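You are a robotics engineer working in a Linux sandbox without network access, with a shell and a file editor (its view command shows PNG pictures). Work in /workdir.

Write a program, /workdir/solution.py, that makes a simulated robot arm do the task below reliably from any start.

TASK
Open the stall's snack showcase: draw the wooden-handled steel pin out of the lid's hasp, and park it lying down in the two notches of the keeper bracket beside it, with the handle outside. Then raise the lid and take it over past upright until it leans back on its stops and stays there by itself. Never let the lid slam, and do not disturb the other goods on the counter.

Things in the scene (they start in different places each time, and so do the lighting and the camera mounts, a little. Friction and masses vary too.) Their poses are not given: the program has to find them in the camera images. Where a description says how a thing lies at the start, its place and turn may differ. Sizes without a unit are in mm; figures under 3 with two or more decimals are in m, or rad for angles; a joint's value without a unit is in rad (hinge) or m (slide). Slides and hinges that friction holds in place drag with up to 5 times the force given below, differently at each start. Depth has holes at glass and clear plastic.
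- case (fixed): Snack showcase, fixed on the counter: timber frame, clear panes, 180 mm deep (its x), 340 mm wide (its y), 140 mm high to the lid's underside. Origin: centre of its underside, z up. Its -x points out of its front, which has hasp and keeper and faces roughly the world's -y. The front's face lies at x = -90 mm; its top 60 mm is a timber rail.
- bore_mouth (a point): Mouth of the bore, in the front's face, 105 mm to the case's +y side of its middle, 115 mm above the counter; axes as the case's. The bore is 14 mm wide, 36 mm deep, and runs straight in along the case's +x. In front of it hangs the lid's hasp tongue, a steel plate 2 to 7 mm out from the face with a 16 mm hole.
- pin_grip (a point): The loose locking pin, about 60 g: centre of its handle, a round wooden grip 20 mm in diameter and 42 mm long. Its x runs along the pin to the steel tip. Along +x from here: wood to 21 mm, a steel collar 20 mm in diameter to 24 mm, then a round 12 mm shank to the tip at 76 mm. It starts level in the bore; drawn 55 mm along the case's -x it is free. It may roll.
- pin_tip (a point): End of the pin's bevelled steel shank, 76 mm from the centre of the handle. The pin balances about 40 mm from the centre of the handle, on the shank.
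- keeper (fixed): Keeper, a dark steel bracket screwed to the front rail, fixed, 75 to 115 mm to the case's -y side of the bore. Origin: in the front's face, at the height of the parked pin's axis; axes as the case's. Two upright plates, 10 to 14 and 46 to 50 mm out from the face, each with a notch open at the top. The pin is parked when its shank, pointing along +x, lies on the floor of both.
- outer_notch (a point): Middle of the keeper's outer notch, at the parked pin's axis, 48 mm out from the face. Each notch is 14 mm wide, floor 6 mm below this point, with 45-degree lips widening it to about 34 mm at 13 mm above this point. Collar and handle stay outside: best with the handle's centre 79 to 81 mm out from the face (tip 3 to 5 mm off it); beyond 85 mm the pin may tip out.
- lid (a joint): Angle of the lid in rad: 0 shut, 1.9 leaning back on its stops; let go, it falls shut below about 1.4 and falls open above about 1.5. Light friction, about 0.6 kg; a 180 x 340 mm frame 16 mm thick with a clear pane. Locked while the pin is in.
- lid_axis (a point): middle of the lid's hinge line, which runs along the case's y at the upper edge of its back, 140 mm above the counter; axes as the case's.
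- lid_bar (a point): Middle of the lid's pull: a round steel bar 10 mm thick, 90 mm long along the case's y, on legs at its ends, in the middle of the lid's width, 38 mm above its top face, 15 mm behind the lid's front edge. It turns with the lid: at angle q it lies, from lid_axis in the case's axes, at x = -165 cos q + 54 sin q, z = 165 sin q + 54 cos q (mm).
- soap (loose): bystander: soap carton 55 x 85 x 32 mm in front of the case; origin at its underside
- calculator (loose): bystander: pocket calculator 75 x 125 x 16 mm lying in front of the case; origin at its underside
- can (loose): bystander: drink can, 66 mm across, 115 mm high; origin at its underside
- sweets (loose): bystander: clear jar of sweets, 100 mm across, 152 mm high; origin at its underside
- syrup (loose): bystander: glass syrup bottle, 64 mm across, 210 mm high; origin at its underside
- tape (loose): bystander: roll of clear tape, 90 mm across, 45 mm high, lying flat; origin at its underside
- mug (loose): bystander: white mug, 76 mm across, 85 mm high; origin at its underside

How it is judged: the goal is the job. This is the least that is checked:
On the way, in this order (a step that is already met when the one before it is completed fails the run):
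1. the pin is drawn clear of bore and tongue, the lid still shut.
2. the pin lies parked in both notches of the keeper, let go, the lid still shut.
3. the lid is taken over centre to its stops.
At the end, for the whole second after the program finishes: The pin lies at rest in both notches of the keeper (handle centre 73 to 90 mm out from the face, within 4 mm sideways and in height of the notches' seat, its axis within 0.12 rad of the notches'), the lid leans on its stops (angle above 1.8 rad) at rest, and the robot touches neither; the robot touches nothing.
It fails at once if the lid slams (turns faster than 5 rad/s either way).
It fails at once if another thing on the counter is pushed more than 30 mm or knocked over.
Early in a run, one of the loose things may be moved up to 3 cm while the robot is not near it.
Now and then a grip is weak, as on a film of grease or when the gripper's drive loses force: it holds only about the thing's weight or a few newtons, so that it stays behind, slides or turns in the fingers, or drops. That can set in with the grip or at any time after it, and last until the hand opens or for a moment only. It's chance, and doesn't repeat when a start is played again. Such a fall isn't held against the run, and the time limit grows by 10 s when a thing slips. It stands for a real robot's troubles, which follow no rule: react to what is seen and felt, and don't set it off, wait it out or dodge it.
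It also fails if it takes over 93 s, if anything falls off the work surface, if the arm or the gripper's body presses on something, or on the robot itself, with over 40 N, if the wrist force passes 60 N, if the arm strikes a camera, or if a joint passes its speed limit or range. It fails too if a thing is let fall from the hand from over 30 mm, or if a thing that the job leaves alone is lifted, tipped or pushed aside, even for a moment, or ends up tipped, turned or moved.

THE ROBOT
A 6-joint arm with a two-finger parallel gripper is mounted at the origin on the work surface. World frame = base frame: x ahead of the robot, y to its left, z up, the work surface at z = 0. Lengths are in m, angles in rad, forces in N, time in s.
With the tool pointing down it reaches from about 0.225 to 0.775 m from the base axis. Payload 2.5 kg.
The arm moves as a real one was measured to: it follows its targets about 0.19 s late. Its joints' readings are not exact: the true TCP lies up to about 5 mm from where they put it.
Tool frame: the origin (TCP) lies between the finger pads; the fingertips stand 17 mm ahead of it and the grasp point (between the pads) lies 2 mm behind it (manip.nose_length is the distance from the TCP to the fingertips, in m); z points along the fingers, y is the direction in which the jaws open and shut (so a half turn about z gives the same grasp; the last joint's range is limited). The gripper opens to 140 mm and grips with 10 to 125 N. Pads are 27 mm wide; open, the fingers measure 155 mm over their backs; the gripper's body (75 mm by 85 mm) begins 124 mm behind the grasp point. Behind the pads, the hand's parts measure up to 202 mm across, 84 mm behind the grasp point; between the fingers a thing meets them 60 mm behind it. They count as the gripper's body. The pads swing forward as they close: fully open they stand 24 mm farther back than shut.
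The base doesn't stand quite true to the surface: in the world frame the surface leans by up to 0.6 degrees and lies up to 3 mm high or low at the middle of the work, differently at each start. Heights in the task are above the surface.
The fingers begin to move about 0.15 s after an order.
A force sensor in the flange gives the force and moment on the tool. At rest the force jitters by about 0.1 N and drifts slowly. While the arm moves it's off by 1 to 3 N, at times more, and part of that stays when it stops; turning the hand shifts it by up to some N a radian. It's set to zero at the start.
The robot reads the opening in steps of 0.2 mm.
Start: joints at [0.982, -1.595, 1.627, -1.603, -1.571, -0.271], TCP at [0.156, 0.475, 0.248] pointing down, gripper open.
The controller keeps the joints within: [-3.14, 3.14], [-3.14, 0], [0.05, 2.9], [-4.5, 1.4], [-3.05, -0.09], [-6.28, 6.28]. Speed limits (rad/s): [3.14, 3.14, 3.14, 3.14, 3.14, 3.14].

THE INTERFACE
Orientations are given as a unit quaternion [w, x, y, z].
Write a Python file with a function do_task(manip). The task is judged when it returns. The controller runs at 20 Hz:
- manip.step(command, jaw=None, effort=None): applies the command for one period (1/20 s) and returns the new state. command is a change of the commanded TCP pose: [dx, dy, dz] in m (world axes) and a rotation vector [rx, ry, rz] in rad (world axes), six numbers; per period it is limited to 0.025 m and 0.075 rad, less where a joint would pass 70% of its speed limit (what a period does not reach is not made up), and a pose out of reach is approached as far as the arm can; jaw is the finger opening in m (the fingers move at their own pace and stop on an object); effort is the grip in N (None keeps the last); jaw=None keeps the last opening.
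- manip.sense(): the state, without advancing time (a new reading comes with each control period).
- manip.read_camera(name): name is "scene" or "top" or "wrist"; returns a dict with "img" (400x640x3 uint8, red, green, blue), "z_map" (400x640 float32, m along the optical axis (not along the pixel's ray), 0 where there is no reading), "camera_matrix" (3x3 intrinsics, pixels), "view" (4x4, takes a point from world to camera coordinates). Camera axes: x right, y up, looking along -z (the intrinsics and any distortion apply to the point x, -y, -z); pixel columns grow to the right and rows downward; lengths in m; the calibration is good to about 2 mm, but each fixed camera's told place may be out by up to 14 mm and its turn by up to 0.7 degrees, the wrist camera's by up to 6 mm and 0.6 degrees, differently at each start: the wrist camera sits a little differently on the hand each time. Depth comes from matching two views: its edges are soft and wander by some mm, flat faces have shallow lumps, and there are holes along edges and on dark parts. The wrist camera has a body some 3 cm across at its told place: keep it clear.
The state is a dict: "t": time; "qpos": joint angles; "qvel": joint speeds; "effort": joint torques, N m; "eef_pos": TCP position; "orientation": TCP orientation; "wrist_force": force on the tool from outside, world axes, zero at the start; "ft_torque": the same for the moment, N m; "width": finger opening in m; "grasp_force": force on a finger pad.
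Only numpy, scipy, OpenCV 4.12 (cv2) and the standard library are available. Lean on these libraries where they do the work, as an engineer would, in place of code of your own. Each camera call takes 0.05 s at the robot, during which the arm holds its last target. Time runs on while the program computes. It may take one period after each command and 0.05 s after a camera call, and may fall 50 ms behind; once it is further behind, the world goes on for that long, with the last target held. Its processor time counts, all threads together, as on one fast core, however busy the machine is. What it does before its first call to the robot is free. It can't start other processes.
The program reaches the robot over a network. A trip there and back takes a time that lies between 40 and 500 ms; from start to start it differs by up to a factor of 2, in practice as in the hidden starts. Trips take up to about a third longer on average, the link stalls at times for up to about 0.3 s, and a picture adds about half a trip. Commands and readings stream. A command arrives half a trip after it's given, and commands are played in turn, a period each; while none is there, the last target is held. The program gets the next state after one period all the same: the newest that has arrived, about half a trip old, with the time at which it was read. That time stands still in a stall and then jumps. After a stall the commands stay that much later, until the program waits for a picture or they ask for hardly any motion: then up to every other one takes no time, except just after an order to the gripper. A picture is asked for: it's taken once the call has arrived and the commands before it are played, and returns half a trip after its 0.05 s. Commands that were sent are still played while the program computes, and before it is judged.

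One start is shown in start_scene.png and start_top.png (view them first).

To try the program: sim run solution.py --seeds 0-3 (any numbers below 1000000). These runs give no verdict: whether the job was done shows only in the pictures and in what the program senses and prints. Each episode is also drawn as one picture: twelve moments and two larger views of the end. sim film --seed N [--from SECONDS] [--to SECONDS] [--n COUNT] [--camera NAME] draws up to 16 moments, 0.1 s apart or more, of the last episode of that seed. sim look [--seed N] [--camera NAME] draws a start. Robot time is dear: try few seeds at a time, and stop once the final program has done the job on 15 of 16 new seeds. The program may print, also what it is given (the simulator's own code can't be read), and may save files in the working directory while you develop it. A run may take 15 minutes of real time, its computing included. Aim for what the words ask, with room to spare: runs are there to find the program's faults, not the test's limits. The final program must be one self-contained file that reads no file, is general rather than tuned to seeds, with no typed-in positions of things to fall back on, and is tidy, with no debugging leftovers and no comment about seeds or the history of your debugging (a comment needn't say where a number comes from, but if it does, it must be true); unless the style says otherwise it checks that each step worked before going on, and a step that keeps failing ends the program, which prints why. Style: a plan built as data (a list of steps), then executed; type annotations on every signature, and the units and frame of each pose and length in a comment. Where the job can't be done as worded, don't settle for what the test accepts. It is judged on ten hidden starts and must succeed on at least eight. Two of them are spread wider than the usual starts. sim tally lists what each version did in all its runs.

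View /workdir/start_scene.png

View /workdir/start_top.png

```bash
cd /workdir; ls -la; sim --help; sim run --help; sim film --help; sim look --help; python3 -c "import sys,numpy,scipy,cv2;print(sys.version,numpy.__version__,scipy.__version__,cv2.__version__)"; nproc; pip list 2>/dev/null
```

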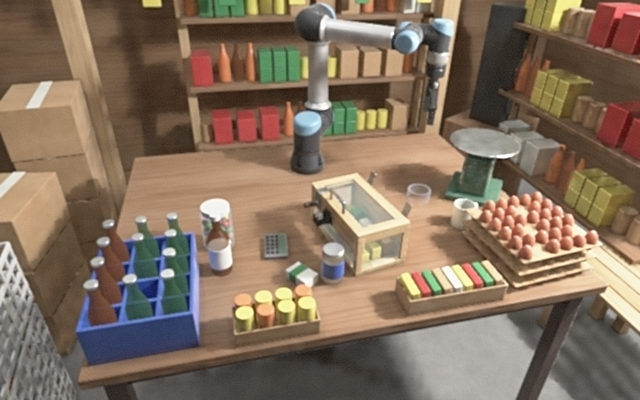

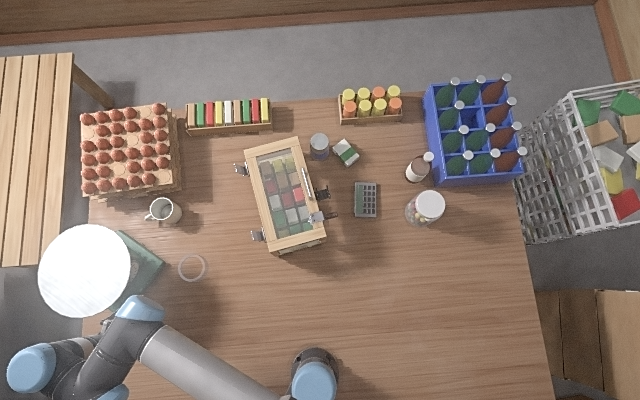

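```text
total 780
drwxr-xr-x  3 agent agent   4096 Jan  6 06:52 .
drwxr-xr-x 23 root  root    4096 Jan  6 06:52 ..
drwxr-xr-x  2 agent agent   4096 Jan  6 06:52 pics
-rw-r--r--  1 agent agent 392486 Jan  1  1970 start_scene.png
-rw-r--r--  1 agent agent 389946 Jan  1  1970 start_top.png
usage: sim [-h] {run,look,film,tally} ...

positional arguments:
  {run,look,film,tally}

options:
  -h, --help            show this help message and exit
usage: sim run [-h] [--seeds SEEDS] [--film] program

positional arguments:
  program

options:
  -h, --help     show this help message and exit
  --seeds SEEDS
  --film
usage: sim film [-h] [--seed SEED] [--from START] [--to STOP] [--n N]
                [--camera CAMERA]

options:
  -h, --help       show this help message and exit
  --seed SEED
  --from START
  --to STOP
  --n N
  --camera CAMERA
usage: sim look [-h] [--seed SEED] [--camera CAMERA]

options:
  -h, --help       show this help message and exit
  --seed SEED
  --camera CAMERA
3.13.15 (main, Aug  5 2026, 12:25:43) [GCC 15.3.0] 2.3.5 1.16.1 4.12.0
4
```

```bash
cd /workdir; mkdir -p data; cat > probe0.py <<'E'
import numpy as np, pickle, time, os
def do_task(manip):
    s=manip.sense(); print(s); print(dir(manip), manip.nose_length)
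    d={'s':s}
    for n in ['scene','top','wrist']:
        d[n]=manip.read_camera(n); print(n, manip.sense()['t'], d[n].keys()); print(d[n]['camera_matrix'], np.linalg.inv(d[n]['view']))
    i=0
    while os.path.exists(f'data/p0_{i}.pkl'): i+=1
    pickle.dump(d,open(f'data/p0_{i}.pkl','wb'))
E
time sim run probe0.py --seeds 0-1; ls data pics; sim look --seed 2 --camera wrist
```

```text
seed 0: ran (3.03 s)
  peaks (forces smoothed over 0.04 s; joint_speed as a share of its limit): {'wrist_N': 0.02, 'joint_speed': 0.0}
  printed:
    {'t': 0.0, 'qpos': array([ 0.981672, -1.594512,  1.62726 , -1.603488, -1.5708  , -0.27138 ]), 'qvel': array([ 6.63146694e-04, -3.28098210e-04, -6.67070276e-04, -1.48223370e-03,
           -9.15998914e-04, -7.52947747e-05]), 'effort': array([ 1.99984629e-03, -2.28902143e+01, -2.36793763e+01, -2.62012108e+00,
           -1.02757228e-02,  1.81308878e-03]), 'eef_pos': array([0.15623443, 0.47494717, 0.24817393]), 'orientation': array([ 1.15151717e-05,  8.10069317e-01,  5.86334121e-01, -2.57672444e-05]), 'wrist_force': array([0., 0., 0.]), 'ft_torque': array([-5.18391453e-05, -7.29393336e-04,  4.41217614e-04]), 'grasp_force': 0.0, 'width': 0.139992}
    ['IKError', '__class__', '__delattr__', '__dict__', '__dir__', '__doc__', '__eq__', '__format__', '__ge__', '__getattribute__', '__getstate__', '__gt__', '__hash__', '__init__', '__init_subclass__', '__le__', '__lt__', '__module__', '__ne__', '__new__', '__reduce__', '__reduce_ex__', '__repr__', '__setattr__', '__sizeof__', '__str__', '__subclasshook__', '__weakref__', 'nose_length', 'read_camera', 'sense', 'step'] 0.017
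    scene 0.3833 dict_keys(['img', 'z_map', 'camera_matrix', 'view'])
    [[444.05981415   0.         325.4374238 ]
     [  0.         444.05981415 200.49372416]
     [  0.           0.           1.        ]] [[ 0.26875472 -0.52407696  0.80815484  1.72051691]
     [ 0.96307797  0.13238817 -0.2344231  -0.39799788]
     [ 0.0158656   0.84131844  0.54030692  0.94215087]
     [ 0.          0.          0.          1.        ]]
    top 0.9667 dict_keys(['img', 'z_map', 'camera_matrix', 'view'])
    [[391.15923451   0.         316.39641067]
     [  0.         391.15923451 196.40840892]
     [  0.           0.           1.        ]] [[ 0.01556531  0.97708251 -0.21229104  0.27171258]
     [-0.99987556  0.0146658  -0.00581126 -0.05792896]
     [-0.00256467  0.21235508  0.97718921  1.34971941]
     [ 0.          0.          0.          1.        ]]
    wrist 1.5 dict_keys(['img', 'z_map', 'camera_matrix', 'view'])
    [[280.55973013   0.         320.55513296]
     [  0.         280.55973013 199.49743156]
     [  0.           0.           1.        ]] [[ 9.50137154e-01  3.02581338e-01  7.53917902e-02  1.67171604e-01]
     [-3.11830758e-01  9.22707613e-01  2.26654448e-01  5.55931197e-01]
     [-9.83172643e-04 -2.38862291e-01  9.71052954e-01  4.55515483e-01]
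     [ 0.00000000e+00  0.00000000e+00  0.00000000e+00  1.00000000e+00]]
seed 1: ran (2.53 s)
  peaks (forces smoothed over 0.04 s; joint_speed as a share of its limit): {'wrist_N': 0.02, 'joint_speed': 0.0}
  printed:
    {'t': 0.0, 'qpos': array([ 0.981708, -1.594488,  1.627212, -1.603524, -1.570788, -0.271284]), 'qvel': array([-0.00025682,  0.00032118, -0.00054967, -0.00070418,  0.00194621,
            0.00087058]), 'effort': array([-2.34402928e-01, -2.24852070e+01, -2.37033811e+01, -2.63804106e+00,
           -1.17439812e-02,  4.33193383e-03]), 'eef_pos': array([0.1562308 , 0.47498002, 0.24818958]), 'orientation': array([-4.54223853e-06,  8.10086907e-01,  5.86309819e-01,  2.73964146e-07]), 'wrist_force': array([0., 0., 0.]), 'ft_torque': array([0.00845408, 0.00563573, 0.00318559]), 'grasp_force': 0.0, 'width': 0.139992}
    ['IKError', '__class__', '__delattr__', '__dict__', '__dir__', '__doc__', '__eq__', '__format__', '__ge__', '__getattribute__', '__getstate__', '__gt__', '__hash__', '__init__', '__init_subclass__', '__le__', '__lt__', '__module__', '__ne__', '__new__', '__reduce__', '__reduce_ex__', '__repr__', '__setattr__', '__sizeof__', '__str__', '__subclasshook__', '__weakref__', 'nose_length', 'read_camera', 'sense', 'step'] 0.017
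    scene 0.2833 dict_keys(['img', 'z_map', 'camera_matrix', 'view'])
    [[444.05981415   0.         325.4374238 ]
     [  0.         444.05981415 200.49372416]
     [  0.           0.           1.        ]] [[ 0.26920664 -0.53607479  0.80009475  1.71566114]
     [ 0.96295811  0.16317626 -0.21467463 -0.36915346]
     [-0.01547481  0.82824956  0.5601457   0.92470339]
     [ 0.          0.          0.          1.        ]]
    top 0.625 dict_keys(['img', 'z_map', 'camera_matrix', 'view'])
    [[391.15923451   0.         316.39641067]
     [  0.         391.15923451 196.40840892]
     [  0.           0.           1.        ]] [[-0.10434137  0.97188093 -0.21109318  0.27189978]
     [-0.99452913 -0.10302321  0.01726367 -0.02599636]
     [-0.00496927  0.21173964  0.97731348  1.3246631 ]
     [ 0.          0.          0.          1.        ]]
    wrist 1.1083 dict_keys(['img', 'z_map', 'camera_matrix', 'view'])
    [[280.55973013   0.         320.55513296]
     [  0.         280.55973013 199.49743156]
     [  0.           0.           1.        ]] [[ 9.50137107e-01  3.02581437e-01  7.53919926e-02  1.67173979e-01]
     [-3.11830902e-01  9.22707538e-01  2.26654558e-01  5.55930190e-01]
     [-9.83298033e-04 -2.38862459e-01  9.71052912e-01  4.55509419e-01]
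     [ 0.00000000e+00  0.00000000e+00  0.00000000e+00  1.00000000e+00]]
2 run
data:
p0_0.pkl
p0_1.pkl

pics:
picture: /workdir/pics/look_1.png

real	0m10.480s
user	0m0.039s
sys	0m0.016s
```

```bash
cd /workdir; cat > v.py <<'E'
import pickle,cv2,numpy as np
rows=[]
for i in range(2):
    d=pickle.load(open(f'data/p0_{i}.pkl','rb'))
    c=d['top']; im=c['img'][...,::-1]; z=c['z_map']
    K=c['camera_matrix'];T=np.linalg.inv(c['view'])
    v,u=np.mgrid[:400,:640]
    P=np.stack([(u-K[0,2])/K[0,0]*z,-(v-K[1,2])/K[1,1]*z,-z],-1)@T[:3,:3].T+T[:3,3]
    h=cv2.applyColorMap(np.clip((P[...,2]+.02)/.25*255,0,255).astype(np.uint8),cv2.COLORMAP_TURBO);h[z==0]=0
    sl=np.s_[90:300,190:470]
    rows.append(np.hstack([cv2.resize(a[sl],None,fx=3,fy=3,interpolation=cv2.INTER_CUBIC if k==0 else cv2.INTER_NEAREST) for k,a in enumerate((im,h))]))
cv2.imwrite('a.png',np.vstack(rows))
E
python3 v.py
```

View /workdir/a.png

View /workdir/pics/look_1.png

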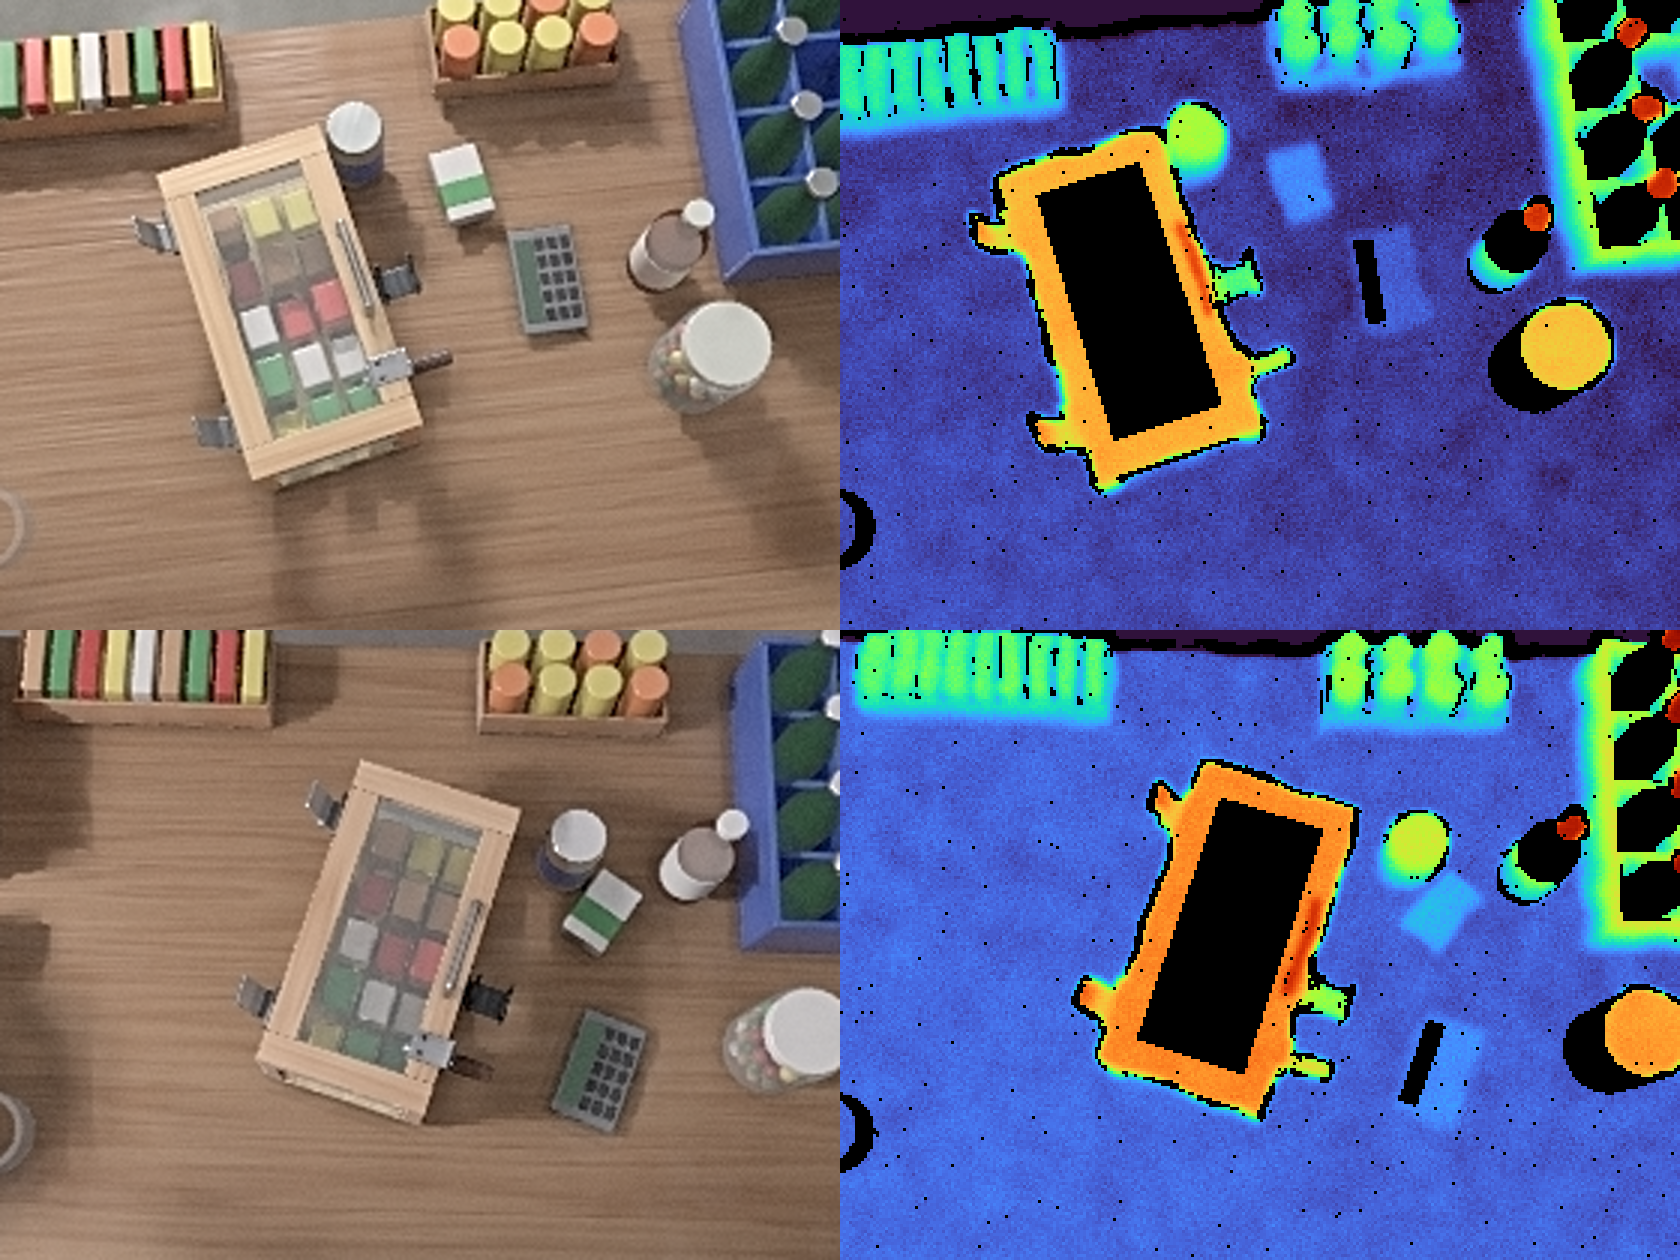

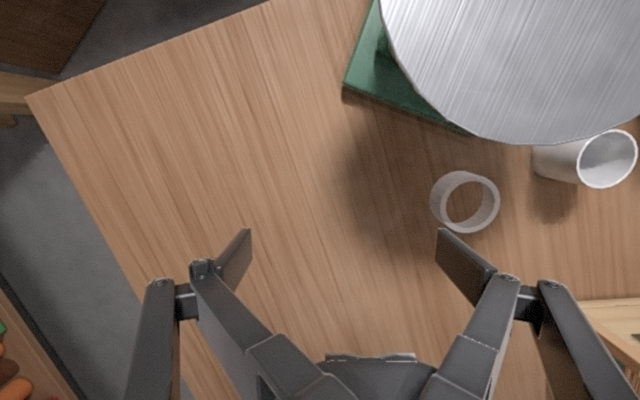

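```bash
cd /workdir; cat > common.py <<'E'
import numpy as np, cv2, pickle, os
from scipy.spatial.transform import Rotation as Rot
def cloud(c):
    z=c['z_map'];K=c['camera_matrix'];T=np.linalg.inv(c['view'])
    v,u=np.mgrid[:400,:640]
    return np.stack([(u-K[0,2])/K[0,0]*z,-(v-K[1,2])/K[1,1]*z,-z],-1)@T[:3,:3].T+T[:3,3]
def coarse(c):
    P=cloud(c)[c['z_map']>0]; g=0.005; o=np.array([0.1,-0.45]); n=180
    m=(P[:,2]>0.13)&(P[:,2]<0.185); ij=((P[m,:2]-o)/g).astype(int); ij=ij[((ij>=0)&(ij<n)).all(1)]
    G=np.zeros((n,n),np.float32); G[ij[:,0],ij[:,1]]=1
    a,b=np.mgrid[-44:45,-44:45]*g; best=(-9,)
    for yaw in np.pi/2+np.arange(-1,1,.025):
        x=a*np.cos(yaw)+b*np.sin(yaw); y=-a*np.sin(yaw)+b*np.cos(yaw)
        d=np.maximum(abs(x)-.09,abs(y)-.17)
        t=(((d<0)&(d>-.03))*1.-((d>0)&(d<.015))*.7-((d<-.03)&(d>-.045))*.7).astype(np.float32)
        r=cv2.matchTemplate(G,t,cv2.TM_CCORR)/t[t>0].sum(); k=np.unravel_index(r.argmax(),r.shape)
        if r[k]>best[0]: best=(r[k],o+(np.array(k)+44.5)*g,yaw)
    return best
E
cat > probe1.py <<'E'
import numpy as np, pickle, time, os
exec(open('/workdir/common.py').read())
def rot(s): return Rot.from_quat(s['orientation'],scalar_first=True)
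def do_task(manip):
    s=manip.sense(); st={'p':s['eef_pos'].copy(),'R':rot(s)}
    log=[];out={'log':log}
    def go(p,R,v=0.25,jaw=None):
        dp=p-st['p']; dr=(R*st['R'].inv()).as_rotvec()
        n=int(max(np.linalg.norm(dp)/v,np.linalg.norm(dr)/.9,.3)*20*1.5)
        f=np.diff((1-np.cos(np.linspace(0,np.pi,n+1)))/2)
        for k in f: log.append(manip.step(np.r_[dp*k,dr*k],jaw=jaw))
        st['p']=p;st['R']=R
    def snap(name,wait=10):
        for _ in range(wait): log.append(manip.step(np.zeros(6)))
        c=manip.read_camera('wrist'); s=manip.sense(); c['s']=s; out[name]=c
        print(name,s['t'],(s['eef_pos']-st['p'])*1000,(rot(s)*st['R'].inv()).as_rotvec(),s['wrist_force'],s['width'],s['qpos'])
    out['top']=manip.read_camera('top'); sc,xy,yaw=coarse(out['top']); print(sc,xy,yaw)
    out['coarse']=(xy,yaw)
    out['start']=manip.read_camera('wrist'); out['start']['s']=manip.sense()
    C=Rot.from_euler('z',yaw); W=lambda *p:C.apply(p)+np.r_[xy,0]
    D=lambda a:C*Rot.from_euler('z',a)*Rot.from_euler('x',np.pi)
    go(st['p']+[0,0,.05],st['R'])
    go(W(-.15,.05,.28),D(0)); snap('a')
    go(W(-.17,.055,.19),D(0),jaw=.07); snap('b')
    go(W(-.13,.105,.175),D(0),jaw=.05); snap('c')
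    go(W(-.17,.01,.16),D(0),jaw=.02); snap('d')
    go(W(-.15,.05,.25),D(0),jaw=0.0); snap('e')
    go(W(-.15,.05,.25),D(np.pi/2),jaw=0.14); snap('f')
    go(W(-.15,.05,.25),D(np.pi*.999)); snap('g')
    go(W(-.17,.055,.19),D(np.pi*.999),jaw=.07); snap('h')
    i=0
    while os.path.exists(f'data/p1_{i}.pkl'): i+=1
    pickle.dump(out,open(f'data/p1_{i}.pkl','wb'))
E
python3 -c "
exec(open('common.py').read())
import time
for i in range(2):
    d=pickle.load(open(f'data/p0_{i}.pkl','rb'));t=time.time();print(coarse(d['top']),time.time()-t)
"; sim run probe1.py --seeds 2-3
```

```text
(np.float32(0.8013562), array([0.5575, 0.0475]), np.float64(1.7957963267948975)) 0.18080401420593262
(np.float32(0.77432185), array([ 0.5525, -0.0625]), np.float64(1.2707963267948972)) 0.17904949188232422
seed 2: ran (21.66 s, 0.08 s of it while the program computed)
  peaks (forces smoothed over 0.04 s; joint_speed as a share of its limit): {'wrist_N': 1.34, 'joint_speed': 0.3}
  printed:
    0.73641306 [0.6225 0.0075] 1.3207963267948972
    a 6.1833 [ 0.00657192 -0.0105828   0.01645611] [ 7.03640915e-05  1.36552990e-05 -2.83280433e-05] [-0.31393562  0.2972281   0.2047451 ] 0.139992 [-0.475068 -1.468344  1.414452 -1.51686  -1.57074  -1.795836]
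    b 7.5667 [0.03226108 0.03595289 0.04380762] [9.89814925e-05 3.63814377e-05 1.96704608e-05] [-0.20661354  0.24797237  0.44453842] 0.069996 [-0.513708 -1.46754   1.644012 -1.747188 -1.570728 -1.834524]
    c 8.9833 [ 0.02042882 -0.01755818  0.00033013] [ 3.24626405e-05  4.67784172e-05 -5.23270294e-05] [ 0.36745406 -0.55050665  0.02158737] 0.049932000000000004 [-0.459924 -1.579032  1.800516 -1.792224 -1.570788 -1.780668]
    d 10.4417 [-0.01393694  0.04690739  0.0167491 ] [ 8.76490399e-05  4.40766107e-05 -4.32905717e-06] [ 0.10381486  0.06321757 -0.04462826] 0.020064000000000002 [-0.493308 -1.346448  1.579308 -1.803576 -1.57074  -1.8141  ]
    e 11.9 [ 0.03296972 -0.02135329  0.0074818 ] [ 3.22494897e-05 -3.42123445e-05  7.67355247e-06] [ 0.24994824 -0.28529989 -0.20471332] 0.0 [-0.475056 -1.469424  1.492248 -1.593636 -1.570752 -1.79586 ]
    f 15.375 [ 0.03453809  0.00912047 -0.00222856] [1.76117603e-05 9.47621720e-05 1.13476877e-05] [-0.61450218  1.54277051 -0.47312365] 0.139992 [-0.47496  -1.46934   1.492152 -1.593516 -1.570824 -3.366564]
    g 18.8583 [ 0.03565063 -0.01069716  0.02048905] [-1.12270769e-04 -3.77388161e-07 -5.93903063e-05] [-1.93471737  1.01384815 -0.03357063] 0.139992 [-0.474948 -1.469424  1.492224 -1.593648 -1.570896 -4.934136]
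    h 20.1667 [0.03433357 0.00993342 0.1156922 ] [-5.59210842e-05  5.48857441e-05 -4.73869620e-05] [-2.04499061  0.66405501  0.08960602] 0.069996 [-0.51366  -1.467564  1.643868 -1.74708  -1.570872 -4.97286 ]
seed 3: ran (23.92 s)
  peaks (forces smoothed over 0.04 s; joint_speed as a share of its limit): {'wrist_N': 1.26, 'joint_speed': 0.3}
  printed:
    0.78342533 [ 0.5375 -0.0725] 1.5707963267948974
    a 6.9667 [ 0.01908653  0.00358461 -0.0056512 ] [-1.49632507e-05 -6.98240635e-05 -2.03257657e-05] [-0.33049813  0.53361759  0.10719735] 0.139992 [-0.680904 -1.50642   1.456056 -1.520496 -1.570764 -2.25168 ]
    b 8.6167 [0.02697381 0.0100481  0.02082142] [ 2.31366566e-05 -4.09293199e-05 -5.63264475e-05] [-0.5743096   0.32889296 -0.28716187] 0.069996 [-0.71646  -1.482828  1.660992 -1.748976 -1.570752 -2.2872  ]
    c 10.125 [ 0.0530015  -0.0279554   0.02808502] [-7.55143465e-05 -9.82953745e-05  3.96737200e-05] [ 0.09191859 -0.15374579 -0.11706646] 0.049932000000000004 [-0.72228  -1.627728  1.847424 -1.790616 -1.570788 -2.293116]
    d 11.8667 [ 0.00114311 -0.01073889  0.00025783] [-3.67894998e-05 -2.15903976e-05  7.56728942e-05] [-0.77336625 -0.06481386 -0.60114459] 0.020064000000000002 [-0.663816 -1.371792  1.610664 -1.809708 -1.570812 -2.234688]
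    e 13.55 [ 0.04095738 -0.0200656  -0.01161973] [-1.14251948e-05 -1.03579745e-04 -2.03243257e-05] [-0.08519231  0.10655014 -0.57454413] 0.0 [-0.680928 -1.507224  1.533492 -1.597152 -1.57074  -2.251704]
    f 17.2583 [ 0.00085072 -0.00656288 -0.01966305] [ 1.03655750e-04  1.94018129e-05 -1.00656334e-04] [-1.59545966 -0.49027845 -0.56117003] 0.139992 [-0.680964 -1.5072    1.533444 -1.59696  -1.570728 -3.822456]
    g 20.9083 [ 0.01626955 -0.0324354   0.02450612] [-2.55846097e-05  3.14440211e-05 -2.73875659e-05] [-0.98976321 -1.66372304 -0.86739744] 0.139992 [-0.680916 -1.507176  1.533324 -1.596936 -1.570836 -5.390136]
    h 22.4583 [ 0.03179607 -0.01495596  0.03006867] [ 2.69804898e-06  8.69186290e-06 -5.13877158e-05] [-1.17423366 -1.07387787  0.00621323] 0.069996 [-0.71646  -1.482768  1.660896 -1.748916 -1.5708   -5.425656]
seed 2 drawn, picture: /workdir/pics/film_4_2.png
seed 3 drawn, picture: /workdir/pics/film_4_3.png
2 run
```

```bash
cd /workdir; cat > v.py <<'E'
exec(open('common.py').read())
for i in range(2):
    d=pickle.load(open(f'data/p1_{i}.pkl','rb'))
    ims=[d[k]['img'][...,::-1] for k in 'abcdefgh']+[d['start']['img'][...,::-1]]
    cv2.imwrite(f'a{i}.png',np.vstack([np.hstack(ims[j:j+3]) for j in (0,3,6)]))
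    ims=[]
    for k in list('abcdefgh')+['start']:
        P=cloud(d[k]);h=cv2.applyColorMap(np.clip((P[...,2]-.05)/.2*255,0,255).astype(np.uint8),cv2.COLORMAP_TURBO);h[d[k]['z_map']==0]=255;ims.append(h)
    cv2.imwrite(f'b{i}.png',np.vstack([np.hstack(ims[j:j+3]) for j in (0,3,6)]))
E
python3 v.py
```

View /workdir/a0.png

View /workdir/b0.png

View /workdir/a1.png

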